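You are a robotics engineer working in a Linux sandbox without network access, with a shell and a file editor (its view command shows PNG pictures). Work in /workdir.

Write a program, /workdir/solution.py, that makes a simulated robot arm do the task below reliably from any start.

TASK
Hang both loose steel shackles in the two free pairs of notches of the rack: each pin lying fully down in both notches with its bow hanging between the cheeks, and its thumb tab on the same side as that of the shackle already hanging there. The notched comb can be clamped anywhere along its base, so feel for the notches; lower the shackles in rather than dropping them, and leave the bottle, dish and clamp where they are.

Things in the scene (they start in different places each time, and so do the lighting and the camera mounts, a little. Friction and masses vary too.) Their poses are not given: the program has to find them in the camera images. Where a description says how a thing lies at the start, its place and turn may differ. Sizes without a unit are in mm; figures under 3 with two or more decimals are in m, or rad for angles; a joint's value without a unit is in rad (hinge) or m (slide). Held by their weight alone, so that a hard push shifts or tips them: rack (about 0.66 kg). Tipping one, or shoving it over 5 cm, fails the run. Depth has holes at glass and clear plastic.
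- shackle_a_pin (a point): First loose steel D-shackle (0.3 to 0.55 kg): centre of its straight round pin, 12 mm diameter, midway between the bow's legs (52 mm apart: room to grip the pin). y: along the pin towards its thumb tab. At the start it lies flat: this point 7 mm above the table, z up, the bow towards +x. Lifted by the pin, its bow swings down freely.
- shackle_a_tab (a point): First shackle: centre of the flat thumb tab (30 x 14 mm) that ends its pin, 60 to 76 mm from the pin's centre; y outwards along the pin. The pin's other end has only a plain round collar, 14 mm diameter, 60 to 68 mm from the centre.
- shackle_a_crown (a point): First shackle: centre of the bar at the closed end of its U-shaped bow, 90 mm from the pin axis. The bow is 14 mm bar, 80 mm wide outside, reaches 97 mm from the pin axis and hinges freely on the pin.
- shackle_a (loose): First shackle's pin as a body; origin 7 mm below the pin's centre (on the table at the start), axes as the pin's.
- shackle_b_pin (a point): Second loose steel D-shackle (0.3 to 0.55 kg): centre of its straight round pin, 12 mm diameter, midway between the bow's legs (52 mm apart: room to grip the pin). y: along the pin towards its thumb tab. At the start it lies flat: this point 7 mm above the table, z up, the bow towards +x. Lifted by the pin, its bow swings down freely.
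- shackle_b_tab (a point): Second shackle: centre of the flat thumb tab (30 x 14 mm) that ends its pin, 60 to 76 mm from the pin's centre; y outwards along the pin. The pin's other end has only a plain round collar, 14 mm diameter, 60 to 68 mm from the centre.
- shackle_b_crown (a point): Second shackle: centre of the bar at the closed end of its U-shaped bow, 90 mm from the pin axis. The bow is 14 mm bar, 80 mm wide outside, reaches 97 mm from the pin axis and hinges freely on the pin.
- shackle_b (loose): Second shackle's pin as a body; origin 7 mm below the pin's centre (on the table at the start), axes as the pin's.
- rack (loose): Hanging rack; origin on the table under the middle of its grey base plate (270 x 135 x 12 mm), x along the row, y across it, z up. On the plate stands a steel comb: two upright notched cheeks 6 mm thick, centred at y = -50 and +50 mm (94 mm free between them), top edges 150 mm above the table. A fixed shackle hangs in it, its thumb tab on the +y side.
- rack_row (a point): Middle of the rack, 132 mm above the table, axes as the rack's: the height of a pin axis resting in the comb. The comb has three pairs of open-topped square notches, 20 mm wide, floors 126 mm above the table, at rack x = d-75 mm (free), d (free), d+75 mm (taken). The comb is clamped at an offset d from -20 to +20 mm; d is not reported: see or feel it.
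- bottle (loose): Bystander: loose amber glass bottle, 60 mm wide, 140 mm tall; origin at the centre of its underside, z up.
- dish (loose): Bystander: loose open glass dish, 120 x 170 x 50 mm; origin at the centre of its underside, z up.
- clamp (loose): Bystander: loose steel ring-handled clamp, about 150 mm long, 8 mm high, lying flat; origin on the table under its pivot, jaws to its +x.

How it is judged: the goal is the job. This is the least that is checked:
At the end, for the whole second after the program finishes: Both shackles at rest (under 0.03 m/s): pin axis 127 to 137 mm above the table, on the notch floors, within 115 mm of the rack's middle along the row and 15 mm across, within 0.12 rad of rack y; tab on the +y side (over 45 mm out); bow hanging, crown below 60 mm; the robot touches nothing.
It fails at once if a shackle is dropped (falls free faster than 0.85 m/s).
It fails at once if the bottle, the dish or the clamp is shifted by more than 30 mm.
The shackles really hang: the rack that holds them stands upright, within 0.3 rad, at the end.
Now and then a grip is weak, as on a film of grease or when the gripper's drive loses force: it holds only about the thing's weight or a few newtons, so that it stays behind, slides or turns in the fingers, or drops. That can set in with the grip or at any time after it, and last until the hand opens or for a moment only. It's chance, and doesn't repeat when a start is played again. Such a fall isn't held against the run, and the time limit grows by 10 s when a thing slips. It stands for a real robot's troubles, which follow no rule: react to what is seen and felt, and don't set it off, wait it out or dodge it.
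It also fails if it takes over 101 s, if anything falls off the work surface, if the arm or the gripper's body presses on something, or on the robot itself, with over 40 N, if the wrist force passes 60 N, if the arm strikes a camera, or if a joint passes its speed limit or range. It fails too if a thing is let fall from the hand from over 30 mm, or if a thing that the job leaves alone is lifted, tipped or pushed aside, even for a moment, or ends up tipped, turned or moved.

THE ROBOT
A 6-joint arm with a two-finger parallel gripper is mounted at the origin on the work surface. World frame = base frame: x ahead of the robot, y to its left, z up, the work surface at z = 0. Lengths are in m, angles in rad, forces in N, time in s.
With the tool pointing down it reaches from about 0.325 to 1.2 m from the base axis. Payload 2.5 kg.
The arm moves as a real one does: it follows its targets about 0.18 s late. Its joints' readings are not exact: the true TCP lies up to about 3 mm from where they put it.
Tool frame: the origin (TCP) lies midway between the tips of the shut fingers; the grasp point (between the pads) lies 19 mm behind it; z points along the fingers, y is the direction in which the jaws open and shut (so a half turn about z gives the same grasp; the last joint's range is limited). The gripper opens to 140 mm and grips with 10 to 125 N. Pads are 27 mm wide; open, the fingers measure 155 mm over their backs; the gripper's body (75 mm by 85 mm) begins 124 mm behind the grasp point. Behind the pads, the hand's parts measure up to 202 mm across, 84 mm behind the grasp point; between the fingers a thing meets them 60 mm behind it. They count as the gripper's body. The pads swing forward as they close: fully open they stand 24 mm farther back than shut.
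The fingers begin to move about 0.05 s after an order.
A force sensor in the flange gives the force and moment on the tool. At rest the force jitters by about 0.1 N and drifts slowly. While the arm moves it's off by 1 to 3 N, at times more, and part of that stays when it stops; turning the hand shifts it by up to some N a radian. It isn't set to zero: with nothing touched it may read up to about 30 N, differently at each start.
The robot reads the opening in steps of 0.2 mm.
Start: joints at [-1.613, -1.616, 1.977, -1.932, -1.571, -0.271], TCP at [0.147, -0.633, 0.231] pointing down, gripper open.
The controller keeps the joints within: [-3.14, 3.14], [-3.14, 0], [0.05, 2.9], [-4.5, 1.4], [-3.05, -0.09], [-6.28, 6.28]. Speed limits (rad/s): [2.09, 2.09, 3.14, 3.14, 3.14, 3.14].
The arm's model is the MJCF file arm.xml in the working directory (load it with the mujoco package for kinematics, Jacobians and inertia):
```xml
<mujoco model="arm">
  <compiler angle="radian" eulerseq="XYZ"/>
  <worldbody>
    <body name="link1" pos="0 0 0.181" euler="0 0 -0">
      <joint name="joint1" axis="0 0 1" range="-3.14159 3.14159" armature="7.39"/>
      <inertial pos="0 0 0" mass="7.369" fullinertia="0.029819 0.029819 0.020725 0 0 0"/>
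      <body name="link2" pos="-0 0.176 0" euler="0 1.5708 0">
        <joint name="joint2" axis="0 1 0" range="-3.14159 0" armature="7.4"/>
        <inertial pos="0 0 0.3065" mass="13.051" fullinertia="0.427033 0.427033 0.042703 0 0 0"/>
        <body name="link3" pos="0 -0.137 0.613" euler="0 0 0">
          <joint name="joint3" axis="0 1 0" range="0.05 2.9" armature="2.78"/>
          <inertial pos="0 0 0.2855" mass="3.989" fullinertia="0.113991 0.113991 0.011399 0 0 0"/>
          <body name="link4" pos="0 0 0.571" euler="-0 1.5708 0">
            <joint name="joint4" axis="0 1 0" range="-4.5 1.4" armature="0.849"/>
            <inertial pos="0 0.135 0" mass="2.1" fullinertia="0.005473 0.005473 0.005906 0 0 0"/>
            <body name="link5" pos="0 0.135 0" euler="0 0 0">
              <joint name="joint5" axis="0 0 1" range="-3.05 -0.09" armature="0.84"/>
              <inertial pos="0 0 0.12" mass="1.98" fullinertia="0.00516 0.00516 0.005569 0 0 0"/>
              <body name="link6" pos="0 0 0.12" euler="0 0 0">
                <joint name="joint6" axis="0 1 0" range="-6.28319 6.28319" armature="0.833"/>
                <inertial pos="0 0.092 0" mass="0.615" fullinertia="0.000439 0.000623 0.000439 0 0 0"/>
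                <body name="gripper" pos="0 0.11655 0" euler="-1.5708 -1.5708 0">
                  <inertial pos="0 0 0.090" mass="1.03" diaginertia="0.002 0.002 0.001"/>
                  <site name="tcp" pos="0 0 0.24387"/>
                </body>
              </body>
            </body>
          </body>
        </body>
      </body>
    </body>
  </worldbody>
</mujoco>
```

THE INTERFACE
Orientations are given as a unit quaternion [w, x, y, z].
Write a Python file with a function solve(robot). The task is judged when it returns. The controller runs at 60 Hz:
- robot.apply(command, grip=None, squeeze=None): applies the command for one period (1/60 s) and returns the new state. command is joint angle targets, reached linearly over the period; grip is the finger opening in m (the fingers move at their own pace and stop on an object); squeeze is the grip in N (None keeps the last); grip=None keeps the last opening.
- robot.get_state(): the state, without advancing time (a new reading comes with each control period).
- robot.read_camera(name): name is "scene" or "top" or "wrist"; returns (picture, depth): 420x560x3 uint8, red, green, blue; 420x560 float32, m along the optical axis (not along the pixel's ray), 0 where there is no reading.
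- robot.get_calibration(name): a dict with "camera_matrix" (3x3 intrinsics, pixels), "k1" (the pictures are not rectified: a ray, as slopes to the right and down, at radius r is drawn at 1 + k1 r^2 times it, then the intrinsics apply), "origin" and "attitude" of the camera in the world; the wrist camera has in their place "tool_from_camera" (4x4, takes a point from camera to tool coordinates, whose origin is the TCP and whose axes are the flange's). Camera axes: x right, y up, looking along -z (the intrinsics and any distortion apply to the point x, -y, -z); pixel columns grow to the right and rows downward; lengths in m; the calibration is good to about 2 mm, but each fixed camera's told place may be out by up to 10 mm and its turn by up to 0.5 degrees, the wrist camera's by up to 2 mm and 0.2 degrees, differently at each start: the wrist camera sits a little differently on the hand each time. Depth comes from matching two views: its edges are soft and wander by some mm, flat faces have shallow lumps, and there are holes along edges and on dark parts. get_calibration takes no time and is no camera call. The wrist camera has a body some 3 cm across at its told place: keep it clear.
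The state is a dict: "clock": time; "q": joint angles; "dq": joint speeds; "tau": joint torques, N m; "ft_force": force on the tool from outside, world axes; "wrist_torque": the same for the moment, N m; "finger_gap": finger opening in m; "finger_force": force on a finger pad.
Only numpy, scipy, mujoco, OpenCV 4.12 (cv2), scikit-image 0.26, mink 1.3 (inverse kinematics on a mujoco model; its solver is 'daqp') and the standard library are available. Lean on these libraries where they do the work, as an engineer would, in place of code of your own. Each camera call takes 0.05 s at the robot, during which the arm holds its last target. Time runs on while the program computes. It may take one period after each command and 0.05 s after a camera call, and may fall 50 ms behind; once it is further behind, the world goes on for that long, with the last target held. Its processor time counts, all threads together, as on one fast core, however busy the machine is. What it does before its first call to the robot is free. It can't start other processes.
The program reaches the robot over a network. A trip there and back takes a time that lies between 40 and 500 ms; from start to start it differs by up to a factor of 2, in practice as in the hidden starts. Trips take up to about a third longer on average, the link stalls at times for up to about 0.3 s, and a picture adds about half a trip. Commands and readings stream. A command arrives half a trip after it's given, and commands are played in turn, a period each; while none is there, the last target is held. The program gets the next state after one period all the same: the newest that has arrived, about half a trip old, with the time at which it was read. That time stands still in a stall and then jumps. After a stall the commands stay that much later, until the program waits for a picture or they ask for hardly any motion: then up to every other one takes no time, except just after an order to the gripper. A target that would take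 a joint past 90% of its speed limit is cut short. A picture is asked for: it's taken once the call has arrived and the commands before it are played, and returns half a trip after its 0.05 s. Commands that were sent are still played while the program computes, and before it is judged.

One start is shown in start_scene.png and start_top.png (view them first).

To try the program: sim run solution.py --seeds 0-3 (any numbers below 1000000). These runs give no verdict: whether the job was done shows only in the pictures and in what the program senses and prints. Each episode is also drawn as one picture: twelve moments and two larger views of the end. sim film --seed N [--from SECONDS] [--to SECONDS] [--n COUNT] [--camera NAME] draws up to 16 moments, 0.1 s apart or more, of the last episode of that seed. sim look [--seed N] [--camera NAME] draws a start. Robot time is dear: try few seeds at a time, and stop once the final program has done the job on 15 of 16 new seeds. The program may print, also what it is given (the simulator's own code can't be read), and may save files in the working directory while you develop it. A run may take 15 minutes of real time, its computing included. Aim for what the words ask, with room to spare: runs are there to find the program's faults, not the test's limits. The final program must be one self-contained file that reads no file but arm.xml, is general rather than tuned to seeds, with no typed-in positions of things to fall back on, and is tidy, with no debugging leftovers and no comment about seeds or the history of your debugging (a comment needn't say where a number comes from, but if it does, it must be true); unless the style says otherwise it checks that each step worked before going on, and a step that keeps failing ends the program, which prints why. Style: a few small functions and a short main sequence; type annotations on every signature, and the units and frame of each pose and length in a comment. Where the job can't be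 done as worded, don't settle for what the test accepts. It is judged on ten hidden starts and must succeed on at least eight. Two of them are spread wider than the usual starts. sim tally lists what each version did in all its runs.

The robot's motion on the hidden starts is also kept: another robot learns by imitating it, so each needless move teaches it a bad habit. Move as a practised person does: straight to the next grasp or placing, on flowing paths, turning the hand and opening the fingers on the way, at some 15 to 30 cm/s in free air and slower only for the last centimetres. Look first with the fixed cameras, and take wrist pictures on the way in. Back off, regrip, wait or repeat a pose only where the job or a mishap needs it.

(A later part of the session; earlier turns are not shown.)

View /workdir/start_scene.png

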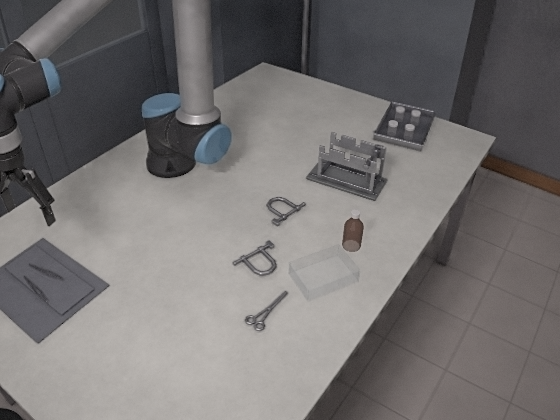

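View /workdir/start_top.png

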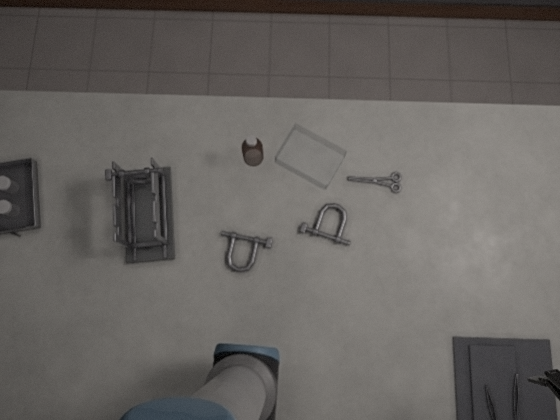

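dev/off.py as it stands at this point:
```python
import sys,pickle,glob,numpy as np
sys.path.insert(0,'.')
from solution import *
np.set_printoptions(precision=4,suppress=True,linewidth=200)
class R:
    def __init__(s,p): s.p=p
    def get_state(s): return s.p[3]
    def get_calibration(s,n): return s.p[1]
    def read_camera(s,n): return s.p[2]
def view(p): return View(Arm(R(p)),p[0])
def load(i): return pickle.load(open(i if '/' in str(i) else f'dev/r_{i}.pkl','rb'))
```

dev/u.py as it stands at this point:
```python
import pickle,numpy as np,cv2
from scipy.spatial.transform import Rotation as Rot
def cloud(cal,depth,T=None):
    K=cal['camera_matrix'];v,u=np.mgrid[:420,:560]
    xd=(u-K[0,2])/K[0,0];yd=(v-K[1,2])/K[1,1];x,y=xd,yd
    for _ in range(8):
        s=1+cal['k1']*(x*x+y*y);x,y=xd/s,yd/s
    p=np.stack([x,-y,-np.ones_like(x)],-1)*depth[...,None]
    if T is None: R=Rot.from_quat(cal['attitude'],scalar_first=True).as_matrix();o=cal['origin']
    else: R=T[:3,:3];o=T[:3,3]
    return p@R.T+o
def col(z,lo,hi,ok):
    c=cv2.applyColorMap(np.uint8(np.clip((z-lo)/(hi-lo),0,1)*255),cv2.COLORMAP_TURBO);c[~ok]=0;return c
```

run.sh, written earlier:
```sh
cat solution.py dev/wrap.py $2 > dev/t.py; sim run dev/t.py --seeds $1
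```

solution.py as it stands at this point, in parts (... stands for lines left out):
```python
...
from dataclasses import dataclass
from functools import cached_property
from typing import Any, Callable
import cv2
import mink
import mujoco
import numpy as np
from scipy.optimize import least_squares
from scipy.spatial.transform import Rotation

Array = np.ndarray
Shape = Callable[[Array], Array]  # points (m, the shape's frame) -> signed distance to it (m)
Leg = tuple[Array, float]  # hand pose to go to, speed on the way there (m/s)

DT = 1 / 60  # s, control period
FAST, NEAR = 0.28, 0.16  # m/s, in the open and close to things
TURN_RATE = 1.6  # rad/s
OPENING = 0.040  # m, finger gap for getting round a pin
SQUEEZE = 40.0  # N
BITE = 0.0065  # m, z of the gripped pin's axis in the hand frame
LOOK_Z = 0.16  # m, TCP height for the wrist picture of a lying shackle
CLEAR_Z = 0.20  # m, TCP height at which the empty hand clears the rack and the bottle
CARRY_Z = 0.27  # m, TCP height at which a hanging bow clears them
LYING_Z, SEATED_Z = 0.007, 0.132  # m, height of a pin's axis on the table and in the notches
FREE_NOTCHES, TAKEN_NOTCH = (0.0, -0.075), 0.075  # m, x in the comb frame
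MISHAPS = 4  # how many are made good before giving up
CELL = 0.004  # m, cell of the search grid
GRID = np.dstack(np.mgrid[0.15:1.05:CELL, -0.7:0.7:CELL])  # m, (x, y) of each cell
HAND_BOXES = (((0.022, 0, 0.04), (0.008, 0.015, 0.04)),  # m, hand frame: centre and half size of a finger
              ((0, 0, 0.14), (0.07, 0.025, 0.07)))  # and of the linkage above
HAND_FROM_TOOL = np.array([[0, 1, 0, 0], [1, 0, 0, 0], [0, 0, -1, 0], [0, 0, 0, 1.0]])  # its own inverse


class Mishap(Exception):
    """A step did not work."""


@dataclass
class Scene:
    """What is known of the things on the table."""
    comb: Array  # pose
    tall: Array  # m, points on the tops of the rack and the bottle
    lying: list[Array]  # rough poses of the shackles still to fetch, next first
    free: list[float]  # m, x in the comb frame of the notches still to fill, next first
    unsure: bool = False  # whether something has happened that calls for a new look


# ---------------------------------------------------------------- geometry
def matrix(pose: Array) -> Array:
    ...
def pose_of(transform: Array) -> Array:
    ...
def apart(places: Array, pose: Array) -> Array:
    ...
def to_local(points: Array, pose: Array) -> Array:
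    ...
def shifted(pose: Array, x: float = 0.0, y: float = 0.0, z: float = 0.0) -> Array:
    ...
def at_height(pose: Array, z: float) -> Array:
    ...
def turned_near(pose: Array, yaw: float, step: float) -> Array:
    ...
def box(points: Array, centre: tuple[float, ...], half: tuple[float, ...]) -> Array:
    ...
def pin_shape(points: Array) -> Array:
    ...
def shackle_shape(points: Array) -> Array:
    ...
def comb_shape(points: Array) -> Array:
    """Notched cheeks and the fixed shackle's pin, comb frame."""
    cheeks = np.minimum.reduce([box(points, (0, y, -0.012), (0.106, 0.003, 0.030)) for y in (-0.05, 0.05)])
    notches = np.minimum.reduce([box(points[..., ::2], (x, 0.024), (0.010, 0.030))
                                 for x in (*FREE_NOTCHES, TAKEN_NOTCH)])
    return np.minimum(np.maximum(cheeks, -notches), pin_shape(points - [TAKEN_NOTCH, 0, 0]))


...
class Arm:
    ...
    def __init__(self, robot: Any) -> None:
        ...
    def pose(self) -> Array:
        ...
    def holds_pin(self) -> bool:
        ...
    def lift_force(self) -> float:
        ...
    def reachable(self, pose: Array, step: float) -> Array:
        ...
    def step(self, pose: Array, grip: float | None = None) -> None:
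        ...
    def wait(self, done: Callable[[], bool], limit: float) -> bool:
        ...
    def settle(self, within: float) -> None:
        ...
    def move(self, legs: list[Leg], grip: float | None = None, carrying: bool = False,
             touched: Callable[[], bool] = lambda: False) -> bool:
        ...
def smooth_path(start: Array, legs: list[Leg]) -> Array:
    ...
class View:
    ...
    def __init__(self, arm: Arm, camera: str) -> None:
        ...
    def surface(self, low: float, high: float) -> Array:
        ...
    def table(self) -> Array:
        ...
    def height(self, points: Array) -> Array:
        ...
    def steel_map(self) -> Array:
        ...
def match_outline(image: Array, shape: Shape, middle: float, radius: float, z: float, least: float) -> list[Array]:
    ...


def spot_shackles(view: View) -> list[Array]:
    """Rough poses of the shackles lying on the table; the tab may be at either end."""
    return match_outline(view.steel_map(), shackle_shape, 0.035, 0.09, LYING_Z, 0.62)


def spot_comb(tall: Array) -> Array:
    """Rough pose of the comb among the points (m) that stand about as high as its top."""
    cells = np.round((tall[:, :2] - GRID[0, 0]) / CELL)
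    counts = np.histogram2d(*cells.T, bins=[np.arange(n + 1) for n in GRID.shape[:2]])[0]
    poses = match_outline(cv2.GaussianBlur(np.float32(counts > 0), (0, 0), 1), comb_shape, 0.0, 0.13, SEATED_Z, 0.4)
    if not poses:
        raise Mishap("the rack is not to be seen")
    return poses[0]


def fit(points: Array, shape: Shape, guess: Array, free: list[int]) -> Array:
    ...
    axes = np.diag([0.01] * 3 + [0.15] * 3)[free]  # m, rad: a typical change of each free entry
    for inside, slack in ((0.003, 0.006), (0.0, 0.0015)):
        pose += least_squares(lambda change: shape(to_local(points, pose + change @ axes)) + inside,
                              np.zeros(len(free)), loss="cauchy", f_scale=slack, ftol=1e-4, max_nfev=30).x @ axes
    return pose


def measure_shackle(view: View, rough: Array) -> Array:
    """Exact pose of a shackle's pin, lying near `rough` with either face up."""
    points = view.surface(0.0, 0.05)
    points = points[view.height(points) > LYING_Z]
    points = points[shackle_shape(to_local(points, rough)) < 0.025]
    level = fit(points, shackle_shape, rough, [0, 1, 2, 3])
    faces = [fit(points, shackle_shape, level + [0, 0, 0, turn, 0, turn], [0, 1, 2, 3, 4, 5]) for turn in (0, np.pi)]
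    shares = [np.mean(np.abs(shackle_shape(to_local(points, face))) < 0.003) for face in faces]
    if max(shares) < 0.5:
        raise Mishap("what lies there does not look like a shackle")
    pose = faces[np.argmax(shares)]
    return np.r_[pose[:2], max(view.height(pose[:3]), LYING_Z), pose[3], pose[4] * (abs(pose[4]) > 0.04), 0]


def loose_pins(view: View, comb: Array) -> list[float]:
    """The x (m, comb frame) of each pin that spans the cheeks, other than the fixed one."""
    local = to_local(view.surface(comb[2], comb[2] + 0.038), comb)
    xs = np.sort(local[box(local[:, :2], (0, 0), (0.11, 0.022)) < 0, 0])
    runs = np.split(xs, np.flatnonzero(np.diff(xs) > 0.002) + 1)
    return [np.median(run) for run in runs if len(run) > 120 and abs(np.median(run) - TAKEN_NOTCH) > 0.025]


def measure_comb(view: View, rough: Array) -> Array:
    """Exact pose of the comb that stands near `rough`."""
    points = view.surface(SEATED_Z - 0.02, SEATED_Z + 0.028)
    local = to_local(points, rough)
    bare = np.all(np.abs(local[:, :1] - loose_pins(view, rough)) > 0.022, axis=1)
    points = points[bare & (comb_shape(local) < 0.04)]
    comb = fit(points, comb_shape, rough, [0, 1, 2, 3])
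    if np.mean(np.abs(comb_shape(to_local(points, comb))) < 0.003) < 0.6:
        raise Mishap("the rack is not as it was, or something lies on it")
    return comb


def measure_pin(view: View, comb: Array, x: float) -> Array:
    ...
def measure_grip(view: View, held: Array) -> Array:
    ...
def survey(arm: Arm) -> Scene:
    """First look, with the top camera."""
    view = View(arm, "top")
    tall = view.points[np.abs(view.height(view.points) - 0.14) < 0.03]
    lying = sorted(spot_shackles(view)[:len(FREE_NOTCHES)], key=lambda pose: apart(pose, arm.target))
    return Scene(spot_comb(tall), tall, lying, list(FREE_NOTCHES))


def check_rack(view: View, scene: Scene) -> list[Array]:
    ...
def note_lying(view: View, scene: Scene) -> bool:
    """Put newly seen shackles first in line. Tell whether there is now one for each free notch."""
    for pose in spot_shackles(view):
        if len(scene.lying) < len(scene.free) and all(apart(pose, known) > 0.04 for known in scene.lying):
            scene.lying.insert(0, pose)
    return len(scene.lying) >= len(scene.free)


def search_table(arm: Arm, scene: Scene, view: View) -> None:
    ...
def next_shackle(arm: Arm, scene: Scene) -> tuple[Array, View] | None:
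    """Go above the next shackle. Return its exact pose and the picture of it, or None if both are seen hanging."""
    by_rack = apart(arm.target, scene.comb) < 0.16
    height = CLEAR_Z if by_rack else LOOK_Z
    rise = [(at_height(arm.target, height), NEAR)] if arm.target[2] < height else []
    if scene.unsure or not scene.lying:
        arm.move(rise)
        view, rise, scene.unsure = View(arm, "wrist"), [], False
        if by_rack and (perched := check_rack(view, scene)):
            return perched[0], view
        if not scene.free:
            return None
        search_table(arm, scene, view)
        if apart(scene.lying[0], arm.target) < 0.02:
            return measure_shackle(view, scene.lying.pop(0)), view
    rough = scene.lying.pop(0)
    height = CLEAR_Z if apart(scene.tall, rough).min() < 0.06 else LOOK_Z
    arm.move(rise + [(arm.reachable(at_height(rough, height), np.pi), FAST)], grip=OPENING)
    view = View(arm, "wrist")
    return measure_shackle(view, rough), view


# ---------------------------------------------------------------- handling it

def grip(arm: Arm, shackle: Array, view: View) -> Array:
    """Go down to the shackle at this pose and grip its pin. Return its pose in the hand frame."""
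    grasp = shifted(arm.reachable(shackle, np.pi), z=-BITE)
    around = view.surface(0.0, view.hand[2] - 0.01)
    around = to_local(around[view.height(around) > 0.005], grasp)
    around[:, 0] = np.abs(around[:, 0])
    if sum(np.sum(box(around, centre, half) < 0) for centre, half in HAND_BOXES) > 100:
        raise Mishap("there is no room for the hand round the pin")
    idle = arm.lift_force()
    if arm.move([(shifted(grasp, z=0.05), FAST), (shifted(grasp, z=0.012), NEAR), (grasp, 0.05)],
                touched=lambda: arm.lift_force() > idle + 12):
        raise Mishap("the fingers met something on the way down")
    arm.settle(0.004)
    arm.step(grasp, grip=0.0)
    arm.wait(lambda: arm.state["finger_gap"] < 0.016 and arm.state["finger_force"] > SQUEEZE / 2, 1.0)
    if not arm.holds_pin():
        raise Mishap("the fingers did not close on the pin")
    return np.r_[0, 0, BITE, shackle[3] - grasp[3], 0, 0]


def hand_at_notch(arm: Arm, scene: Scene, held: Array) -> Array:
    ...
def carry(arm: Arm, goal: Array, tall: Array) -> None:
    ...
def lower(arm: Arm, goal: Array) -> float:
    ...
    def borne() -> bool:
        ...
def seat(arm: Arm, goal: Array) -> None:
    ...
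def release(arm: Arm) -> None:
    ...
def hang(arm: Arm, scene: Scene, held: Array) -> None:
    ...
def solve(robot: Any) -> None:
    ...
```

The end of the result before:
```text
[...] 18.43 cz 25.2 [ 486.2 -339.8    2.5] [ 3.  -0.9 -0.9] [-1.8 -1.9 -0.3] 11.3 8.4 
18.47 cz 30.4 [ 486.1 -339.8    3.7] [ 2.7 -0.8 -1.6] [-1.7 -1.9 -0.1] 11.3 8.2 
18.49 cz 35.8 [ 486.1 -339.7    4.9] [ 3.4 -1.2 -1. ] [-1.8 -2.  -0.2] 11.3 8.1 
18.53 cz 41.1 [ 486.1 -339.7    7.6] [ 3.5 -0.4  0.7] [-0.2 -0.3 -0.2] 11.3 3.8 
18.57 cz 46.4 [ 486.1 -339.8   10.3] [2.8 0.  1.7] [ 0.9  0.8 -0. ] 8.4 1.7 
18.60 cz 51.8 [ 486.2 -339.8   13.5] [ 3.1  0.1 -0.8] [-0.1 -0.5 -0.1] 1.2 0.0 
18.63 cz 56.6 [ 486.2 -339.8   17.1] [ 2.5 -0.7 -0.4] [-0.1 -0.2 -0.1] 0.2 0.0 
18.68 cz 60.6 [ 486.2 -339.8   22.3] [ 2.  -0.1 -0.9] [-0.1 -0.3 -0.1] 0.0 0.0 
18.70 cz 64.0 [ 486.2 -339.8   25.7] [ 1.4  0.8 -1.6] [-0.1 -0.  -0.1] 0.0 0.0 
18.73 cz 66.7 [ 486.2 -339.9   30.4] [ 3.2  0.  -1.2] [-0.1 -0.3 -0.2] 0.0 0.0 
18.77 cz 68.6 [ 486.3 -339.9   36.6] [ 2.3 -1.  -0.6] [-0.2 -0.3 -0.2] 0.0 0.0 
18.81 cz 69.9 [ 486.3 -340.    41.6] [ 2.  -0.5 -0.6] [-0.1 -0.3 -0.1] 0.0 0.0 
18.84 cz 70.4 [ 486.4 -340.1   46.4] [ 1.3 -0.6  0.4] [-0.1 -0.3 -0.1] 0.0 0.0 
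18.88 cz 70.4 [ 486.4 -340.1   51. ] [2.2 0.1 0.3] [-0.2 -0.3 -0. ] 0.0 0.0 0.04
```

```bash
cd /workdir; cp dev/r_320892.pkl dev/stand.pkl; python - <<'E'
s=open('solution.py').read()
def rep(a,b):
    global s
    assert s.count(a)==1,a
    s=s.replace(a,b)
rep("FREE_NOTCHES, TAKEN","PROPPED_Z, PROPPED_TILT = 0.069, -1.04  # m, rad: pin of a fallen shackle that stands on its tab and bow\nMAX_TILT = 0.52  # rad, of the hand at a grasp\nFREE_NOTCHES, TAKEN") if False else None
rep("MISHAPS = 4","PROPPED_Z, PROPPED_TILT = 0.069, -1.04  # m, rad: pin of a fallen shackle that stands on its tab and bow\nMAX_TILT = 0.52  # rad, of the hand at a grasp\nMISHAPS = 4")
a=s.index("def spot_comb");b=s.index("def fit(")
s=s[:a]+'''def footprint(points: Array) -> Array:
    """For each cell of GRID, 1 if a point (m) lies over it, else 0."""
    cells = np.round((points[:, :2] - GRID[0, 0]) / CELL)
    return np.float32(np.histogram2d(*cells.T, bins=[np.arange(n + 1) for n in GRID.shape[:2]])[0] > 0)


def spot_propped(view: View, tall: Array) -> list[Array]:
    """Rough place of a fallen shackle that stands on edge: a thing of that height away from the known tall points."""
    new = footprint(view.points[np.abs(view.height(view.points) - 0.095) < 0.035])
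    known = cv2.dilate(footprint(tall), cv2.getStructuringElement(cv2.MORPH_ELLIPSE, (21, 21))) > 0
    new[known | (np.linalg.norm(GRID, axis=-1) < 0.3)] = 0
    cover = cv2.GaussianBlur(new, (0, 0), 2.5)
    place = GRID[np.unravel_index(cover.argmax(), cover.shape)]
    return [np.r_[place, PROPPED_Z, view.hand[3], cover.max(), 0]]


def spot_comb(tall: Array) -> Array:
    """Rough pose of the comb among the points (m) that stand about as high as its top."""
    poses = match_outline(cv2.GaussianBlur(footprint(tall), (0, 0), 1), comb_shape, 0.0, 0.13, SEATED_Z, 0.4)
    if not poses:
        raise Mishap("the rack is not to be seen")
    return poses[0]


'''+s[b:]
open('solution.py','w').write(s)
E
cat > dev/t4.py <<'E'
from off import *
from u import col
for f in ('dev/stand.pkl','dev/r_366800.pkl'):
    S,P=load(f);v=view(P[0]);tall=v.points[abs(v.height(v.points)-.14)<.03];ims=[]
    for i,p in enumerate(P[:14]):
        v=view(p);print(i,p[0],v.hand[:3],spot_propped(v,tall)[0][[0,1,4]])
        if 'stand' in f and i in (3,4,5,13): ims.append(np.vstack([p[2][0][...,::-1],col(np.nan_to_num(v.height(v.points)),0,.15,v.depth>0)]))
    if ims: cv2.imwrite('dev/a.png',np.hstack(ims))
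E
python dev/t4.py
```

View /workdir/dev/a.png

```text
0 top [ 0.1474 -0.6331  0.2312] [0.594  0.672  0.3439]
1 wrist [ 0.4908 -0.4081  0.16  ] [ 0.406  -0.368   0.2767]
2 wrist [ 0.4904 -0.4016  0.1598] [ 0.454  -0.396   0.2098]
3 wrist [ 0.4    -0.1201  0.2699] [ 0.346  -0.192   0.6544]
4 top [ 0.4  -0.12  0.27] [ 0.314  -0.184   0.6363]
5 scene [ 0.4  -0.12  0.27] [ 0.298  -0.164   0.3637]
6 wrist [ 0.5249 -0.0281  0.16  ] [ 0.498  -0.008   0.2284]
7 wrist [0.4897 0.3078 0.2696] [0.398  0.12   0.1357]
8 wrist [0.5107 0.3043 0.2398] [0.462 0.144 0.11 ]
9 wrist [0.4899 0.3069 0.2695] [0.478  0.12   0.1476]
10 wrist [0.491  0.3072 0.1998] [0.522  0.168  0.1469]
11 top [0.4909 0.3072 0.2   ] [ 0.31  -0.184  0.526]
12 scene [0.4909 0.3072 0.2   ] [ 0.31   -0.168   0.4727]
13 top [ 0.1475 -0.6329  0.2312] [ 0.314  -0.188   0.6061]
0 top [ 0.1474 -0.6331  0.2312] [0.594  0.668  0.2035]
1 wrist [ 0.5324 -0.3636  0.16  ] [ 0.582  -0.268   0.2649]
2 wrist [ 0.5345 -0.3544  0.1596] [ 0.502  -0.328   0.2923]
3 wrist [ 0.4001 -0.1203  0.2698] [0.318  0.008  0.1248]
4 wrist [ 0.4866 -0.3404  0.1601] [ 0.458  -0.324   0.2846]
5 wrist [ 0.4863 -0.3399  0.1596] [ 0.426  -0.32    0.2234]
6 wrist [0.6016 0.2316 0.2695] [0.538  0.04   0.1889]
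7 wrist [0.6173 0.2411 0.2398] [0.694 0.076 0.155]
8 wrist [0.597  0.2378 0.2694] [0.562  0.08   0.0665]
9 wrist [ 0.5443 -0.0367  0.1601] [ 0.506  -0.068   0.2361]
10 wrist [0.5213 0.2338 0.2696] [0.606  0.232  0.1895]
11 wrist [0.5214 0.2348 0.1997] [0.454  0.176  0.2392]
```

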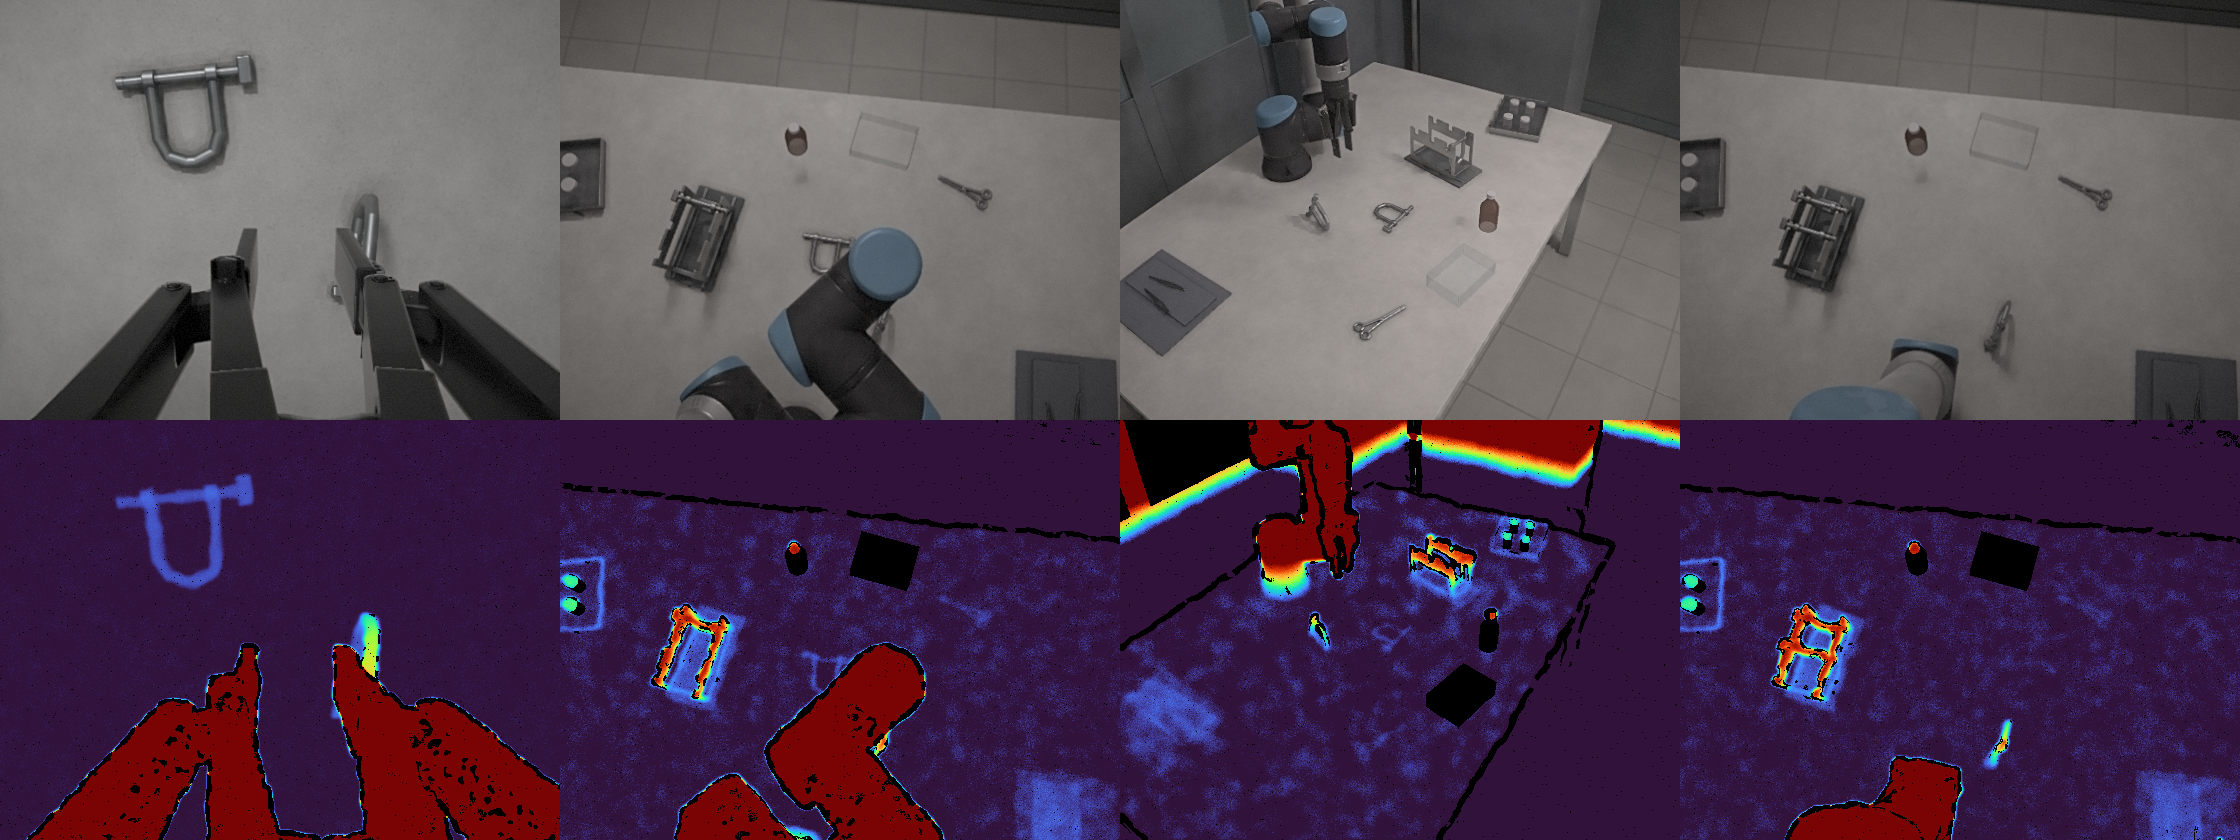

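```bash
cd /workdir; python - <<'E'
s=open('solution.py').read()
def rep(a,b):
    global s
    assert s.count(a)==1,a
    s=s.replace(a,b)
rep("    return [np.r_[place, PROPPED_Z, view.hand[3], cover.max(), 0]]","    return [np.r_[place, PROPPED_Z, view.hand[3], 0, 0]] if cover.max() > 0.45 else []")
a=s.index("def measure_shackle");b=s.index("def loose_pins")
s=s[:a]+'''def agreement(points: Array, shape: Shape, pose: Array) -> float:
    """The share of the points (m) that lie within 3 mm of the shape's surface at this pose."""
    return np.mean(np.abs(shape(to_local(points, pose))) < 0.003)


def measure_shackle(view: View, rough: Array) -> Array:
    """Exact pose of the pin of a shackle near `rough`, lying with either face up or propped on edge."""
    propped = rough[2] == PROPPED_Z
    points = view.surface(0.0, 0.14 if propped else 0.05)
    points = points[view.height(points) > LYING_Z]
    if propped:
        points = points[apart(points, rough) < 0.09]
        guesses = [shifted(np.r_[rough[:3], yaw, 0, 0], y=0.035) + [0, 0, 0, 0, PROPPED_TILT, np.pi / 2]
                   for yaw in np.arange(6) * np.pi / 3]
        guesses = [fit(points, shackle_shape, guess, [0, 1, 3]) for guess in guesses]
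    else:
        points = points[shackle_shape(to_local(points, rough)) < 0.025]
        level = fit(points, shackle_shape, rough, [0, 1, 2, 3])
        guesses = [level, level + [0, 0, 0, np.pi, 0, np.pi]]
    pose = max((fit(points, shackle_shape, guess, [0, 1, 2, 3, 4, 5]) for guess in guesses),
               key=lambda fitted: agreement(points, shackle_shape, fitted))
    if agreement(points, shackle_shape, pose) < 0.5:
        raise Mishap("what lies there does not look like a shackle")
    tilt = pose[4] if abs(pose[4]) > 0.04 else 0.0
    return np.r_[pose[:2], max(view.height(pose[:3]), LYING_Z), pose[3], tilt, 0]


'''+s[b:]
rep("np.mean(np.abs(comb_shape(to_local(points, comb))) < 0.003) < 0.6","agreement(points, comb_shape, comb) < 0.6")
rep('''    tall = view.points[np.abs(view.height(view.points) - 0.14) < 0.03]
''','''    height = view.height(view.points)
    tall = view.points[(height > 0.055) & (height < 0.17)]
''')
rep("Scene(spot_comb(tall),","Scene(spot_comb(tall[view.height(tall) > 0.11]),")
rep("points on the tops of the rack and the bottle","points on the rack, the bottle and other tall things")
rep("if apart(scene.lying[0], arm.target) < 0.02:","if apart(scene.lying[0], arm.target) < 0.02 and scene.lying[0][2] == LYING_Z:")
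rep("    height = CLEAR_Z if apart(scene.tall, rough).min() < 0.06 else LOOK_Z\n","    height = CARRY_Z if rough[2] == PROPPED_Z else CLEAR_Z if apart(scene.tall, rough).min() < 0.06 else LOOK_Z\n")
rep('''    grasp = shifted(arm.reachable(shackle, np.pi), z=-BITE)
    around = view.surface(0.0, view.hand[2] - 0.01)
    around = to_local(around[view.height(around) > 0.005], grasp)
    around[:, 0] = np.abs(around[:, 0])
    if sum(np.sum(box(around, centre, half) < 0) for centre, half in HAND_BOXES) > 100:
        raise Mishap("there is no room for the hand round the pin")
    idle = arm.lift_force()
    if arm.move([(shifted(grasp, z=0.05), FAST),''','''    grasp, idle = plan_grasp(arm, shackle, view), arm.lift_force()
    line_up = 0.05 + 0.05 * abs(shackle[4])  # m short of the grasp; more where the pin's end sticks up
    if arm.move([(shifted(grasp, z=line_up), FAST),''')
rep('''def grip(arm''','''def plan_grasp(arm: Arm, shackle: Array, view: View) -> Array:
    """The hand pose that takes this shackle by the middle of its pin, if the picture shows room for it."""
    grasp = shifted(arm.reachable(np.r_[shackle[:4], np.clip(shackle[4], -MAX_TILT, MAX_TILT), 0], np.pi), z=-BITE)
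    if np.linalg.norm(shifted(grasp, z=WRIST_Z)[:2]) < 0.31:
        raise Mishap("the shackle lies too near the robot's base")
    around = view.surface(0.0, view.hand[2] - 0.01)
    around = to_local(around[view.height(around) > 0.005], grasp)
    around[:, 0] = np.abs(around[:, 0])
    if sum(np.sum(box(around, centre, half) < 0) for centre, half in HAND_BOXES) > 100:
        raise Mishap("there is no room for the hand round the pin")
    return grasp


def grip(arm''')
rep("HAND_BOXES = ","WRIST_Z = 0.36  # m, z of the wrist's centre in the hand frame\nHAND_BOXES = ")
rep("    return np.r_[0, 0, BITE, shackle[3] - grasp[3], 0, 0]","    return pose_of(np.linalg.inv(matrix(grasp)) @ matrix(shackle))")
open('solution.py','w').write(s)
E
cat > dev/e4.py <<'E'
_carry=carry
def carry(arm,goal,tall):
    _R.c=getattr(_R,'c',0)+1
    if _R.c==1:
        p=arm.target.copy();q=np.r_[.55,-.36,.12,p[3]+(.3,1.2,-1.2)[_R.id%3],0,0]
        side=np.cos(_R.held[3]);q[4]=-.9*side
        arm.move([(at_height(p,.13),.15),(q,.25),(at_height(q,.073),.05)]);arm.settle(.001);arm.wait(lambda:False,.5)
        release(arm);arm.move([(shifted(arm.target,z=.1),.2),(np.r_[q[:2]+[0,.08],.27,p[3],0,0],.28)]);raise Mishap('STAGED propped')
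    _carry(arm,goal,tall)
_grip=grip
def grip(*a):
    _R.held=_grip(*a);return _R.held
E
sh dev/run.sh 7,1,3 dev/e4.py | grep -v spot_
```

```text
seed 7: ran (36.72 s, 1.16 s of it while the program computed)
  peaks (forces smoothed over 0.04 s; joint_speed as a share of its limit): {'wrist_N': 11.45, 'joint_speed': 0.87}
  printed:
    2.78 measure_shackle cpu 0.11 [ 0.4903 -0.4016  0.007   0.0128  0.      0.    ] 
    4.90 grip cpu 0.15 [ 0.     -0.      0.0065  3.1416  0.      0.    ] [ 0.4903 -0.4016  0.0007 -3.1288  0.0001  0.    ] gap 0.0088
    Mishap: STAGED propped.
    12.40 measure_shackle cpu 0.12 [ 0.4905 -0.4021  0.007   0.0083  0.      0.    ] 
    14.47 grip cpu 0.17 [0.     0.     0.0065 3.1416 0.     0.    ] [ 0.4904 -0.402   0.0006 -3.1333 -0.     -0.0001] gap 0.0099
    18.25 carry cpu 0.37 None 
    18.54 measure_comb cpu 0.06 [ 0.4916  0.3068  0.1299 -0.1921  0.      0.    ] 
    18.54 measure_grip cpu 0.02 [-0.0009 -0.0004  0.005   3.1416 -0.0049  0.    ] 
    22.02 lower cpu 0.36 0.0009072190038991457 
    24.85 measure_shackle cpu 0.12 [ 0.527  -0.0286  0.007  -3.2024  0.      0.    ] 
    26.93 grip cpu 0.16 [ 0.     -0.      0.0065 -0.      0.      0.    ] [ 0.527  -0.0286  0.0006  3.0808 -0.     -0.0001] gap 0.0099
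    29.90 carry cpu 0.28 None 
    30.17 measure_comb cpu 0.06 [ 0.4903  0.3079  0.13   -0.1929  0.      0.    ] 
    30.17 measure_grip cpu 0.02 [-0.0006 -0.0004  0.0056 -0.     -0.0167  0.    ] 
    33.58 lower cpu 0.39 0.0014529395074059093 
    34.95 measure_comb cpu 0.06 [ 0.4906  0.3073  0.1303 -0.1982  0.      0.    ] 
    34.95 measure_pin cpu 0.02 [ 0.4163  0.3215  0.131  -0.1861 -0.0043  0.    ] 
    34.95 measure_pin cpu 0.02 [ 0.4907  0.3061  0.1308 -0.1844 -0.0096  0.    ] 
    Both shackles hang in their notches.
    dev/r_320892.pkl
seed 1: ran (36.48 s, 1.15 s of it while the program computed)
  peaks (forces smoothed over 0.04 s; joint_speed as a share of its limit): {'wrist_N': 11.18, 'joint_speed': 0.87}
  printed:
    2.58 measure_shackle cpu 0.11 [ 0.4564 -0.4143  0.007   0.022   0.      0.    ] 
    4.69 grip cpu 0.14 [0.     0.     0.0065 3.1416 0.     0.    ] [ 0.4564 -0.4144  0.0006 -3.1196  0.     -0.0001] gap 0.0099
    Mishap: STAGED propped.
    11.88 measure_shackle cpu 0.10 [ 0.4696 -0.3654  0.007  -0.7817  0.      0.    ] 
    13.97 grip cpu 0.17 [ 0.     -0.      0.0065  3.1416  0.      0.    ] [ 0.4697 -0.3654  0.0006  2.3599  0.      0.0001] gap 0.0088
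    17.69 carry cpu 0.35 None 
    18.00 measure_comb cpu 0.06 [0.6248 0.2897 0.1303 0.3141 0.     0.    ] 
    18.00 measure_grip cpu 0.02 [-0.0017 -0.0008  0.005   3.1416 -0.0076  0.    ] 
    21.63 lower cpu 0.38 0.00019001005933985682 
    24.52 measure_shackle cpu 0.11 [ 0.5094 -0.1085  0.007   3.0184  0.      0.    ] 
    26.65 grip cpu 0.17 [ 0.      0.      0.0065 -0.      0.      0.    ] [ 0.5094 -0.1085  0.0006  3.0184  0.      0.0001] gap 0.0088
    29.53 carry cpu 0.27 None 
    29.88 measure_comb cpu 0.06 [0.6225 0.2881 0.1298 0.3078 0.     0.    ] 
    29.88 measure_grip cpu 0.02 [-0.0016 -0.0008  0.0059 -0.     -0.0178  0.    ] 
    33.32 lower cpu 0.34 0.0014979697057184577 
    34.69 measure_comb cpu 0.07 [0.6223 0.2884 0.1303 0.3087 0.     0.    ] 
    34.69 measure_pin cpu 0.02 [0.5512 0.2651 0.1311 0.3099 0.0039 0.    ] 
    34.69 measure_pin cpu 0.02 [0.622  0.2876 0.1307 0.3275 0.0058 0.    ] 
    Both shackles hang in their notches.
    dev/r_337035.pkl
seed 3: ran (35.01 s, 1.12 s of it while the program computed)
  peaks (forces smoothed over 0.04 s; joint_speed as a share of its limit): {'wrist_N': 9.5, 'joint_speed': 0.42}
  printed:
    2.81 measure_shackle cpu 0.11 [ 0.5345 -0.3545  0.007  -3.0129  0.      0.    ] 
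    4.73 grip cpu 0.15 [-0.      0.      0.0065 -0.      0.      0.    ] [ 0.5346 -0.3546  0.0007 -3.013   0.0001  0.    ] gap 0.0088
    Mishap: STAGED propped.
    12.48 measure_shackle cpu 0.12 [ 0.5634 -0.442   0.007   0.9593  0.      0.    ] 
    14.42 grip cpu 0.16 [ 0.     -0.      0.0065  3.1416  0.      0.    ] [ 0.5634 -0.442   0.0007 -2.1823 -0.0001  0.0001] gap 0.0099
    18.05 carry cpu 0.34 None 
    18.44 measure_comb cpu 0.07 [0.598  0.2361 0.132  0.0516 0.     0.    ] 
    18.44 measure_grip cpu 0.03 [-0.0003 -0.001   0.0061  3.1416 -0.0042  0.    ] 
    21.74 lower cpu 0.33 0.001280731606028207 
    24.06 measure_shackle cpu 0.13 [ 0.5455 -0.0282  0.007   0.2406  0.      0.    ] 
    25.98 grip cpu 0.17 [0.     0.     0.0065 3.1416 0.     0.    ] [ 0.5456 -0.0282  0.0008 -2.901   0.0002  0.0001] gap 0.0088
    28.33 carry cpu 0.22 None 
    28.54 measure_comb cpu 0.05 [0.5969 0.2364 0.1318 0.0634 0.     0.    ] 
    28.54 measure_grip cpu 0.02 [-0.0001 -0.0013  0.0042  3.1416 -0.0387  0.    ] 
    32.01 lower cpu 0.36 0.00025221204998260305 
    33.32 measure_comb cpu 0.07 [0.597  0.2358 0.1323 0.0531 0.     0.    ] 
    33.32 measure_pin cpu 0.02 [0.5222 0.2319 0.1328 0.0719 0.0051 0.    ] 
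    33.32 measure_pin cpu 0.03 [ 0.5975  0.2354  0.1323  0.0382 -0.0012  0.    ] 
    Both shackles hang in their notches.
    dev/r_366800.pkl
seed 1 drawn, picture: /workdir/pics/film_38_1.png
seed 3 drawn, picture: /workdir/pics/film_38_3.png
seed 7 drawn, picture: /workdir/pics/film_38_7.png
3 run
```

```bash
cd /workdir; sed -i 's/TURN_RATE = 1.6/TURN_RATE = 1.4/' solution.py; python - <<'E'
s=open('dev/e4.py').read()
s=s.replace("q[4]=-.9*side","q[4]=0").replace("(q,.25),(at_height(q,.073),.05)]);arm.settle(.001);arm.wait(lambda:False,.5)","(q,.25)]);arm.wait(lambda:False,1.);arm.move([(at_height(q,.092),.05)]);arm.settle(.001)").replace(".55,-.36",".53,-.33")
open('dev/e4.py','w').write(s)
E
sh dev/run.sh 7,4,5 dev/e4.py | grep -v -E "spot_|_pin|carry cpu"
```

```text
seed 7: ran (36.6 s, 1.11 s of it while the program computed)
  peaks (forces smoothed over 0.04 s; joint_speed as a share of its limit): {'wrist_N': 11.6, 'joint_speed': 0.46}
  printed:
    2.78 measure_shackle cpu 0.11 [ 0.4903 -0.4016  0.007   0.0128  0.      0.    ] 
    4.90 grip cpu 0.16 [ 0.     -0.      0.0065  3.1416  0.      0.    ] [ 0.4903 -0.4016  0.0007 -3.1288  0.0001  0.    ] gap 0.0088
    Mishap: STAGED propped.
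    12.85 measure_shackle cpu 0.11 [ 0.5634 -0.1776  0.0076  1.4587  0.      0.    ] 
    14.92 grip cpu 0.18 [0.     0.     0.0065 3.1416 0.     0.    ] [ 0.5634 -0.1776  0.0013 -1.683  -0.0001 -0.0001] gap 0.0097
    18.23 measure_comb cpu 0.06 [ 0.4913  0.307   0.1299 -0.1932  0.      0.    ] 
    18.23 measure_grip cpu 0.02 [-0.0008  0.0001  0.0054  3.1416  0.0168  0.    ] 
    21.73 lower cpu 0.35 0.0009161236924089683 
    24.45 measure_shackle cpu 0.13 [ 0.5268 -0.0287  0.007  -3.1989  0.      0.    ] 
    26.57 grip cpu 0.17 [ 0.      0.      0.0065 -0.      0.      0.    ] [ 0.5268 -0.0287  0.0006  3.0843 -0.     -0.0001] gap 0.0099
    30.04 measure_comb cpu 0.05 [ 0.4904  0.3078  0.1299 -0.1898  0.      0.    ] 
    30.04 measure_grip cpu 0.02 [-0.0008  0.0001  0.0055 -0.     -0.0167  0.    ] 
    33.47 lower cpu 0.36 0.0012667614776570857 
    34.84 measure_comb cpu 0.06 [ 0.4907  0.3071  0.1302 -0.1975  0.      0.    ] 
    Both shackles hang in their notches.
    dev/r_320892.pkl
seed 4: ran (34.69 s, 2.57 s of it while the program computed)
  peaks (forces smoothed over 0.04 s; joint_speed as a share of its limit): {'wrist_N': 10.32, 'joint_speed': 0.46}
  printed:
    2.86 measure_shackle cpu 0.11 [ 0.4287 -0.263   0.007  -3.0662  0.      0.    ] 
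    5.01 grip cpu 0.19 [ 0.      0.      0.0065 -0.      0.      0.    ] [ 0.4286 -0.263   0.0006 -3.0662 -0.     -0.0002] gap 0.0099
    Mishap: STAGED propped.
    13.53 measure_shackle cpu 0.13 [ 0.5037 -0.1147  0.007   0.6431  0.      0.    ] 
    15.42 grip cpu 0.17 [ 0.      0.      0.0065 -3.1416  0.      0.    ] [ 0.5036 -0.1148  0.0007 -2.4986 -0.0001 -0.0002] gap 0.0099
    18.44 measure_comb cpu 0.05 [ 0.5968  0.2649  0.1289 -0.2975  0.      0.    ] 
    18.44 measure_grip cpu 0.02 [ 0.      0.0002  0.0033 -3.1416 -0.0031  0.    ] 
    21.90 lower cpu 0.36 8.764728995680482e-05 
    23.16 measure_comb cpu 0.06 [ 0.5961  0.2645  0.1297 -0.2946  0.      0.    ] 
    Mishap: a shackle is neither on the table nor across the comb.
    Mishap: a shackle is neither on the table nor across the comb.
    Mishap: a shackle is neither on the table nor across the comb.
    Mishap: a shackle is neither on the table nor across the comb.
    Giving up after the mishaps above: the job is not done.
    dev/r_354545.pkl
seed 5: ran (38.18 s, 1.32 s of it while the program computed)
  peaks (forces smoothed over 0.04 s; joint_speed as a share of its limit): {'wrist_N': 12.99, 'joint_speed': 0.36}
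  printed:
    2.78 measure_shackle cpu 0.11 [ 0.5222 -0.4131  0.007   2.8431  0.      0.    ] 
    4.88 grip cpu 0.19 [ 0.      0.      0.0065 -0.      0.      0.    ] [ 0.5221 -0.4131  0.0006  2.8431 -0.     -0.0001] gap 0.0099
    Mishap: STAGED propped.
    13.31 measure_shackle cpu 0.13 [ 0.4493 -0.4646  0.0074  4.3325  0.      0.    ] 
    15.38 grip cpu 0.18 [-0.      0.      0.0065  3.1416  0.      0.    ] [ 0.4494 -0.4647  0.0012  1.1909 -0.0002  0.0002] gap 0.0088
    19.50 measure_comb cpu 0.05 [ 0.6397  0.2078  0.1301 -0.1495  0.      0.    ] 
    19.50 measure_grip cpu 0.02 [ 0.0004 -0.0012  0.0048  3.1416 -0.0026  0.    ] 
    23.14 lower cpu 0.37 -0.00021336611344976997 
    26.14 measure_shackle cpu 0.11 [ 0.5305 -0.2047  0.007  -0.7739  0.      0.    ] 
    28.21 grip cpu 0.17 [-0.      0.      0.0065  3.1416  0.      0.    ] [ 0.5305 -0.2047  0.0007  2.3677 -0.      0.0002] gap 0.0088
    31.28 measure_comb cpu 0.06 [ 0.639   0.2078  0.1297 -0.1516  0.      0.    ] 
    31.28 measure_grip cpu 0.02 [ 0.0004 -0.0017  0.0042  3.1416 -0.0187  0.    ] 
    34.92 lower cpu 0.39 0.0002467108291545339 
    36.44 measure_comb cpu 0.06 [ 0.6393  0.2075  0.13   -0.1524  0.      0.    ] 
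    Both shackles hang in their notches.
    dev/r_342951.pkl
seed 4 drawn, picture: /workdir/pics/film_41_4.png
seed 5 drawn, picture: /workdir/pics/film_41_5.png
seed 7 drawn, picture: /workdir/pics/film_41_7.png
3 run
```

View /workdir/pics/film_41_4.png

```bash
cd /workdir; sed -i 's/    for pose in spot_shackles(view):/    for pose in spot_shackles(view) + spot_propped(view, scene.tall):/' solution.py; sh dev/run.sh 4 dev/e4.py | grep -v -E "spot_|carry cpu"
```

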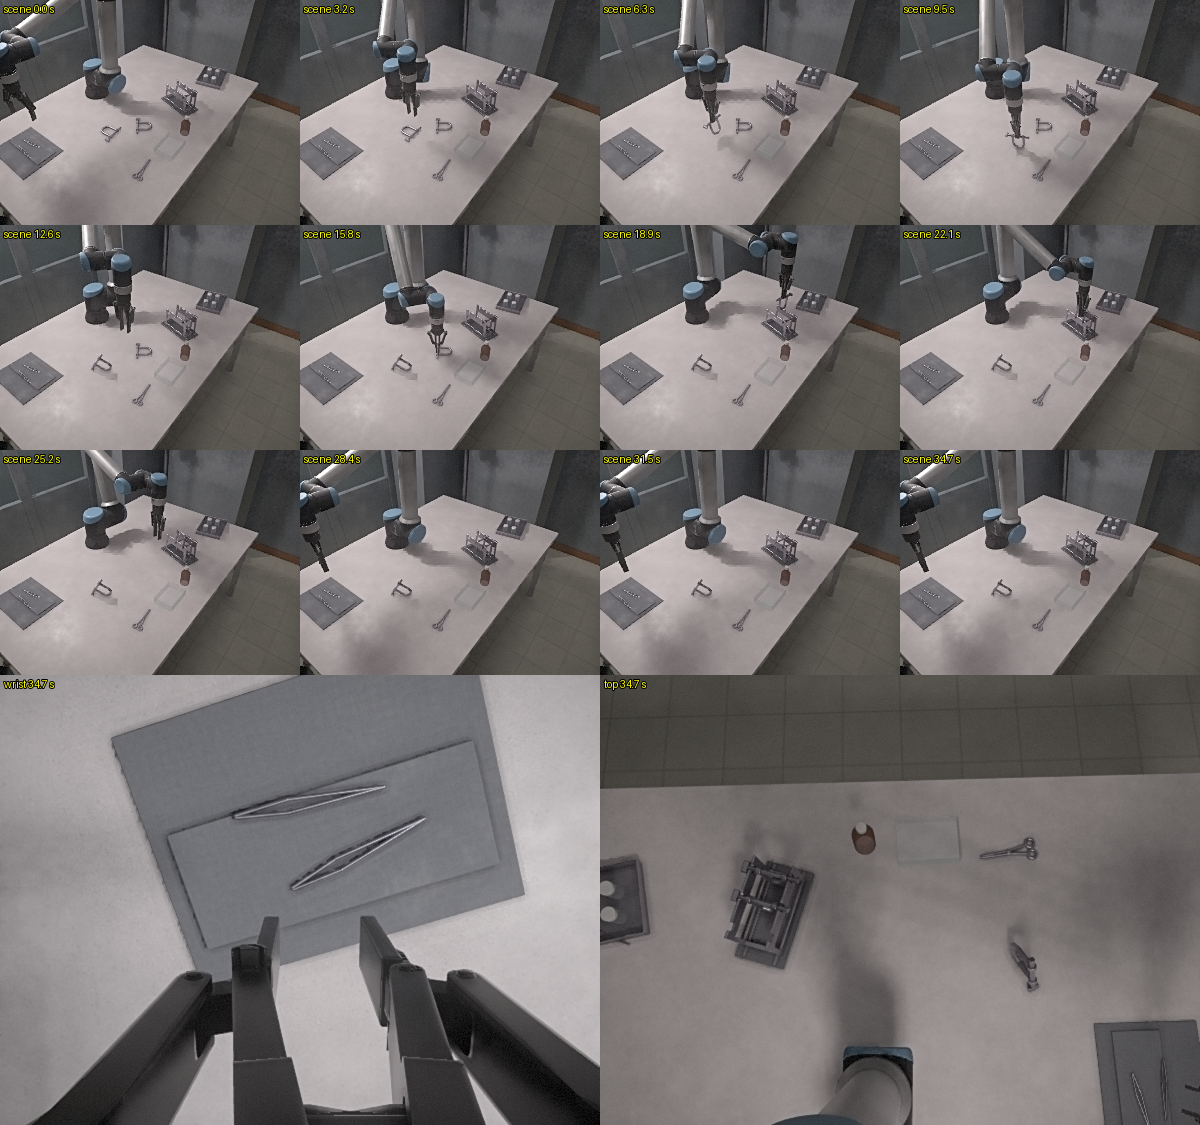

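```text
seed 4: ran (42.07 s, 1.35 s of it while the program computed)
  peaks (forces smoothed over 0.04 s; joint_speed as a share of its limit): {'wrist_N': 19.25, 'joint_speed': 0.5}
  printed:
    2.81 measure_shackle cpu 0.10 [ 0.4289 -0.2624  0.007  -3.058   0.      0.    ] 
    4.99 grip cpu 0.20 [ 0.      0.      0.0065 -0.      0.      0.    ] [ 0.429  -0.2625  0.0007 -3.058   0.0002  0.0002] gap 0.0088
    Mishap: STAGED propped.
    12.98 measure_shackle cpu 0.47 [ 0.412  -0.3875  0.0687  2.0146 -1.0566  0.    ] 
    16.09 grip cpu 0.25 [-0.      0.      0.0065 -0.     -0.5366  0.    ] [ 0.4149 -0.3862  0.0633  2.0147 -0.5202  0.0001] gap 0.0088
    19.67 measure_comb cpu 0.05 [ 0.597   0.2685  0.1299 -0.2938  0.      0.    ] 
    19.67 measure_grip cpu 0.02 [-0.0002  0.001   0.0032 -0.     -0.5381  0.    ] 
    23.11 lower cpu 0.38 0.00032012557884145143 
    25.83 measure_shackle cpu 0.10 [ 0.5014 -0.1148  0.007   0.652   0.      0.    ] 
    27.72 grip cpu 0.10 [ 0.      0.      0.0065 -0.      0.      0.    ] [ 0.5015 -0.1148  0.0008  0.652  -0.0002 -0.0001] gap 0.0088
    30.79 measure_comb cpu 0.05 [ 0.5972  0.2668  0.1285 -0.2971  0.      0.    ] 
    30.79 measure_grip cpu 0.02 [ 0.0001 -0.0006  0.004  -0.     -0.0085  0.    ] 
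    38.57 lower cpu 0.89 0.0011271027039266718 
    40.31 measure_comb cpu 0.07 [ 0.5968  0.2669  0.1286 -0.3013  0.      0.    ] 
    40.31 measure_pin cpu 0.04 [ 0.5257  0.2888  0.1293 -0.2953  0.0001  0.    ] 
    40.31 measure_pin cpu 0.03 [ 0.5957  0.2655  0.129  -0.3094 -0.0039  0.    ] 
    Both shackles hang in their notches.
    dev/r_354545.pkl
seed 4 drawn, picture: /workdir/pics/film_42_4.png
1 run
```

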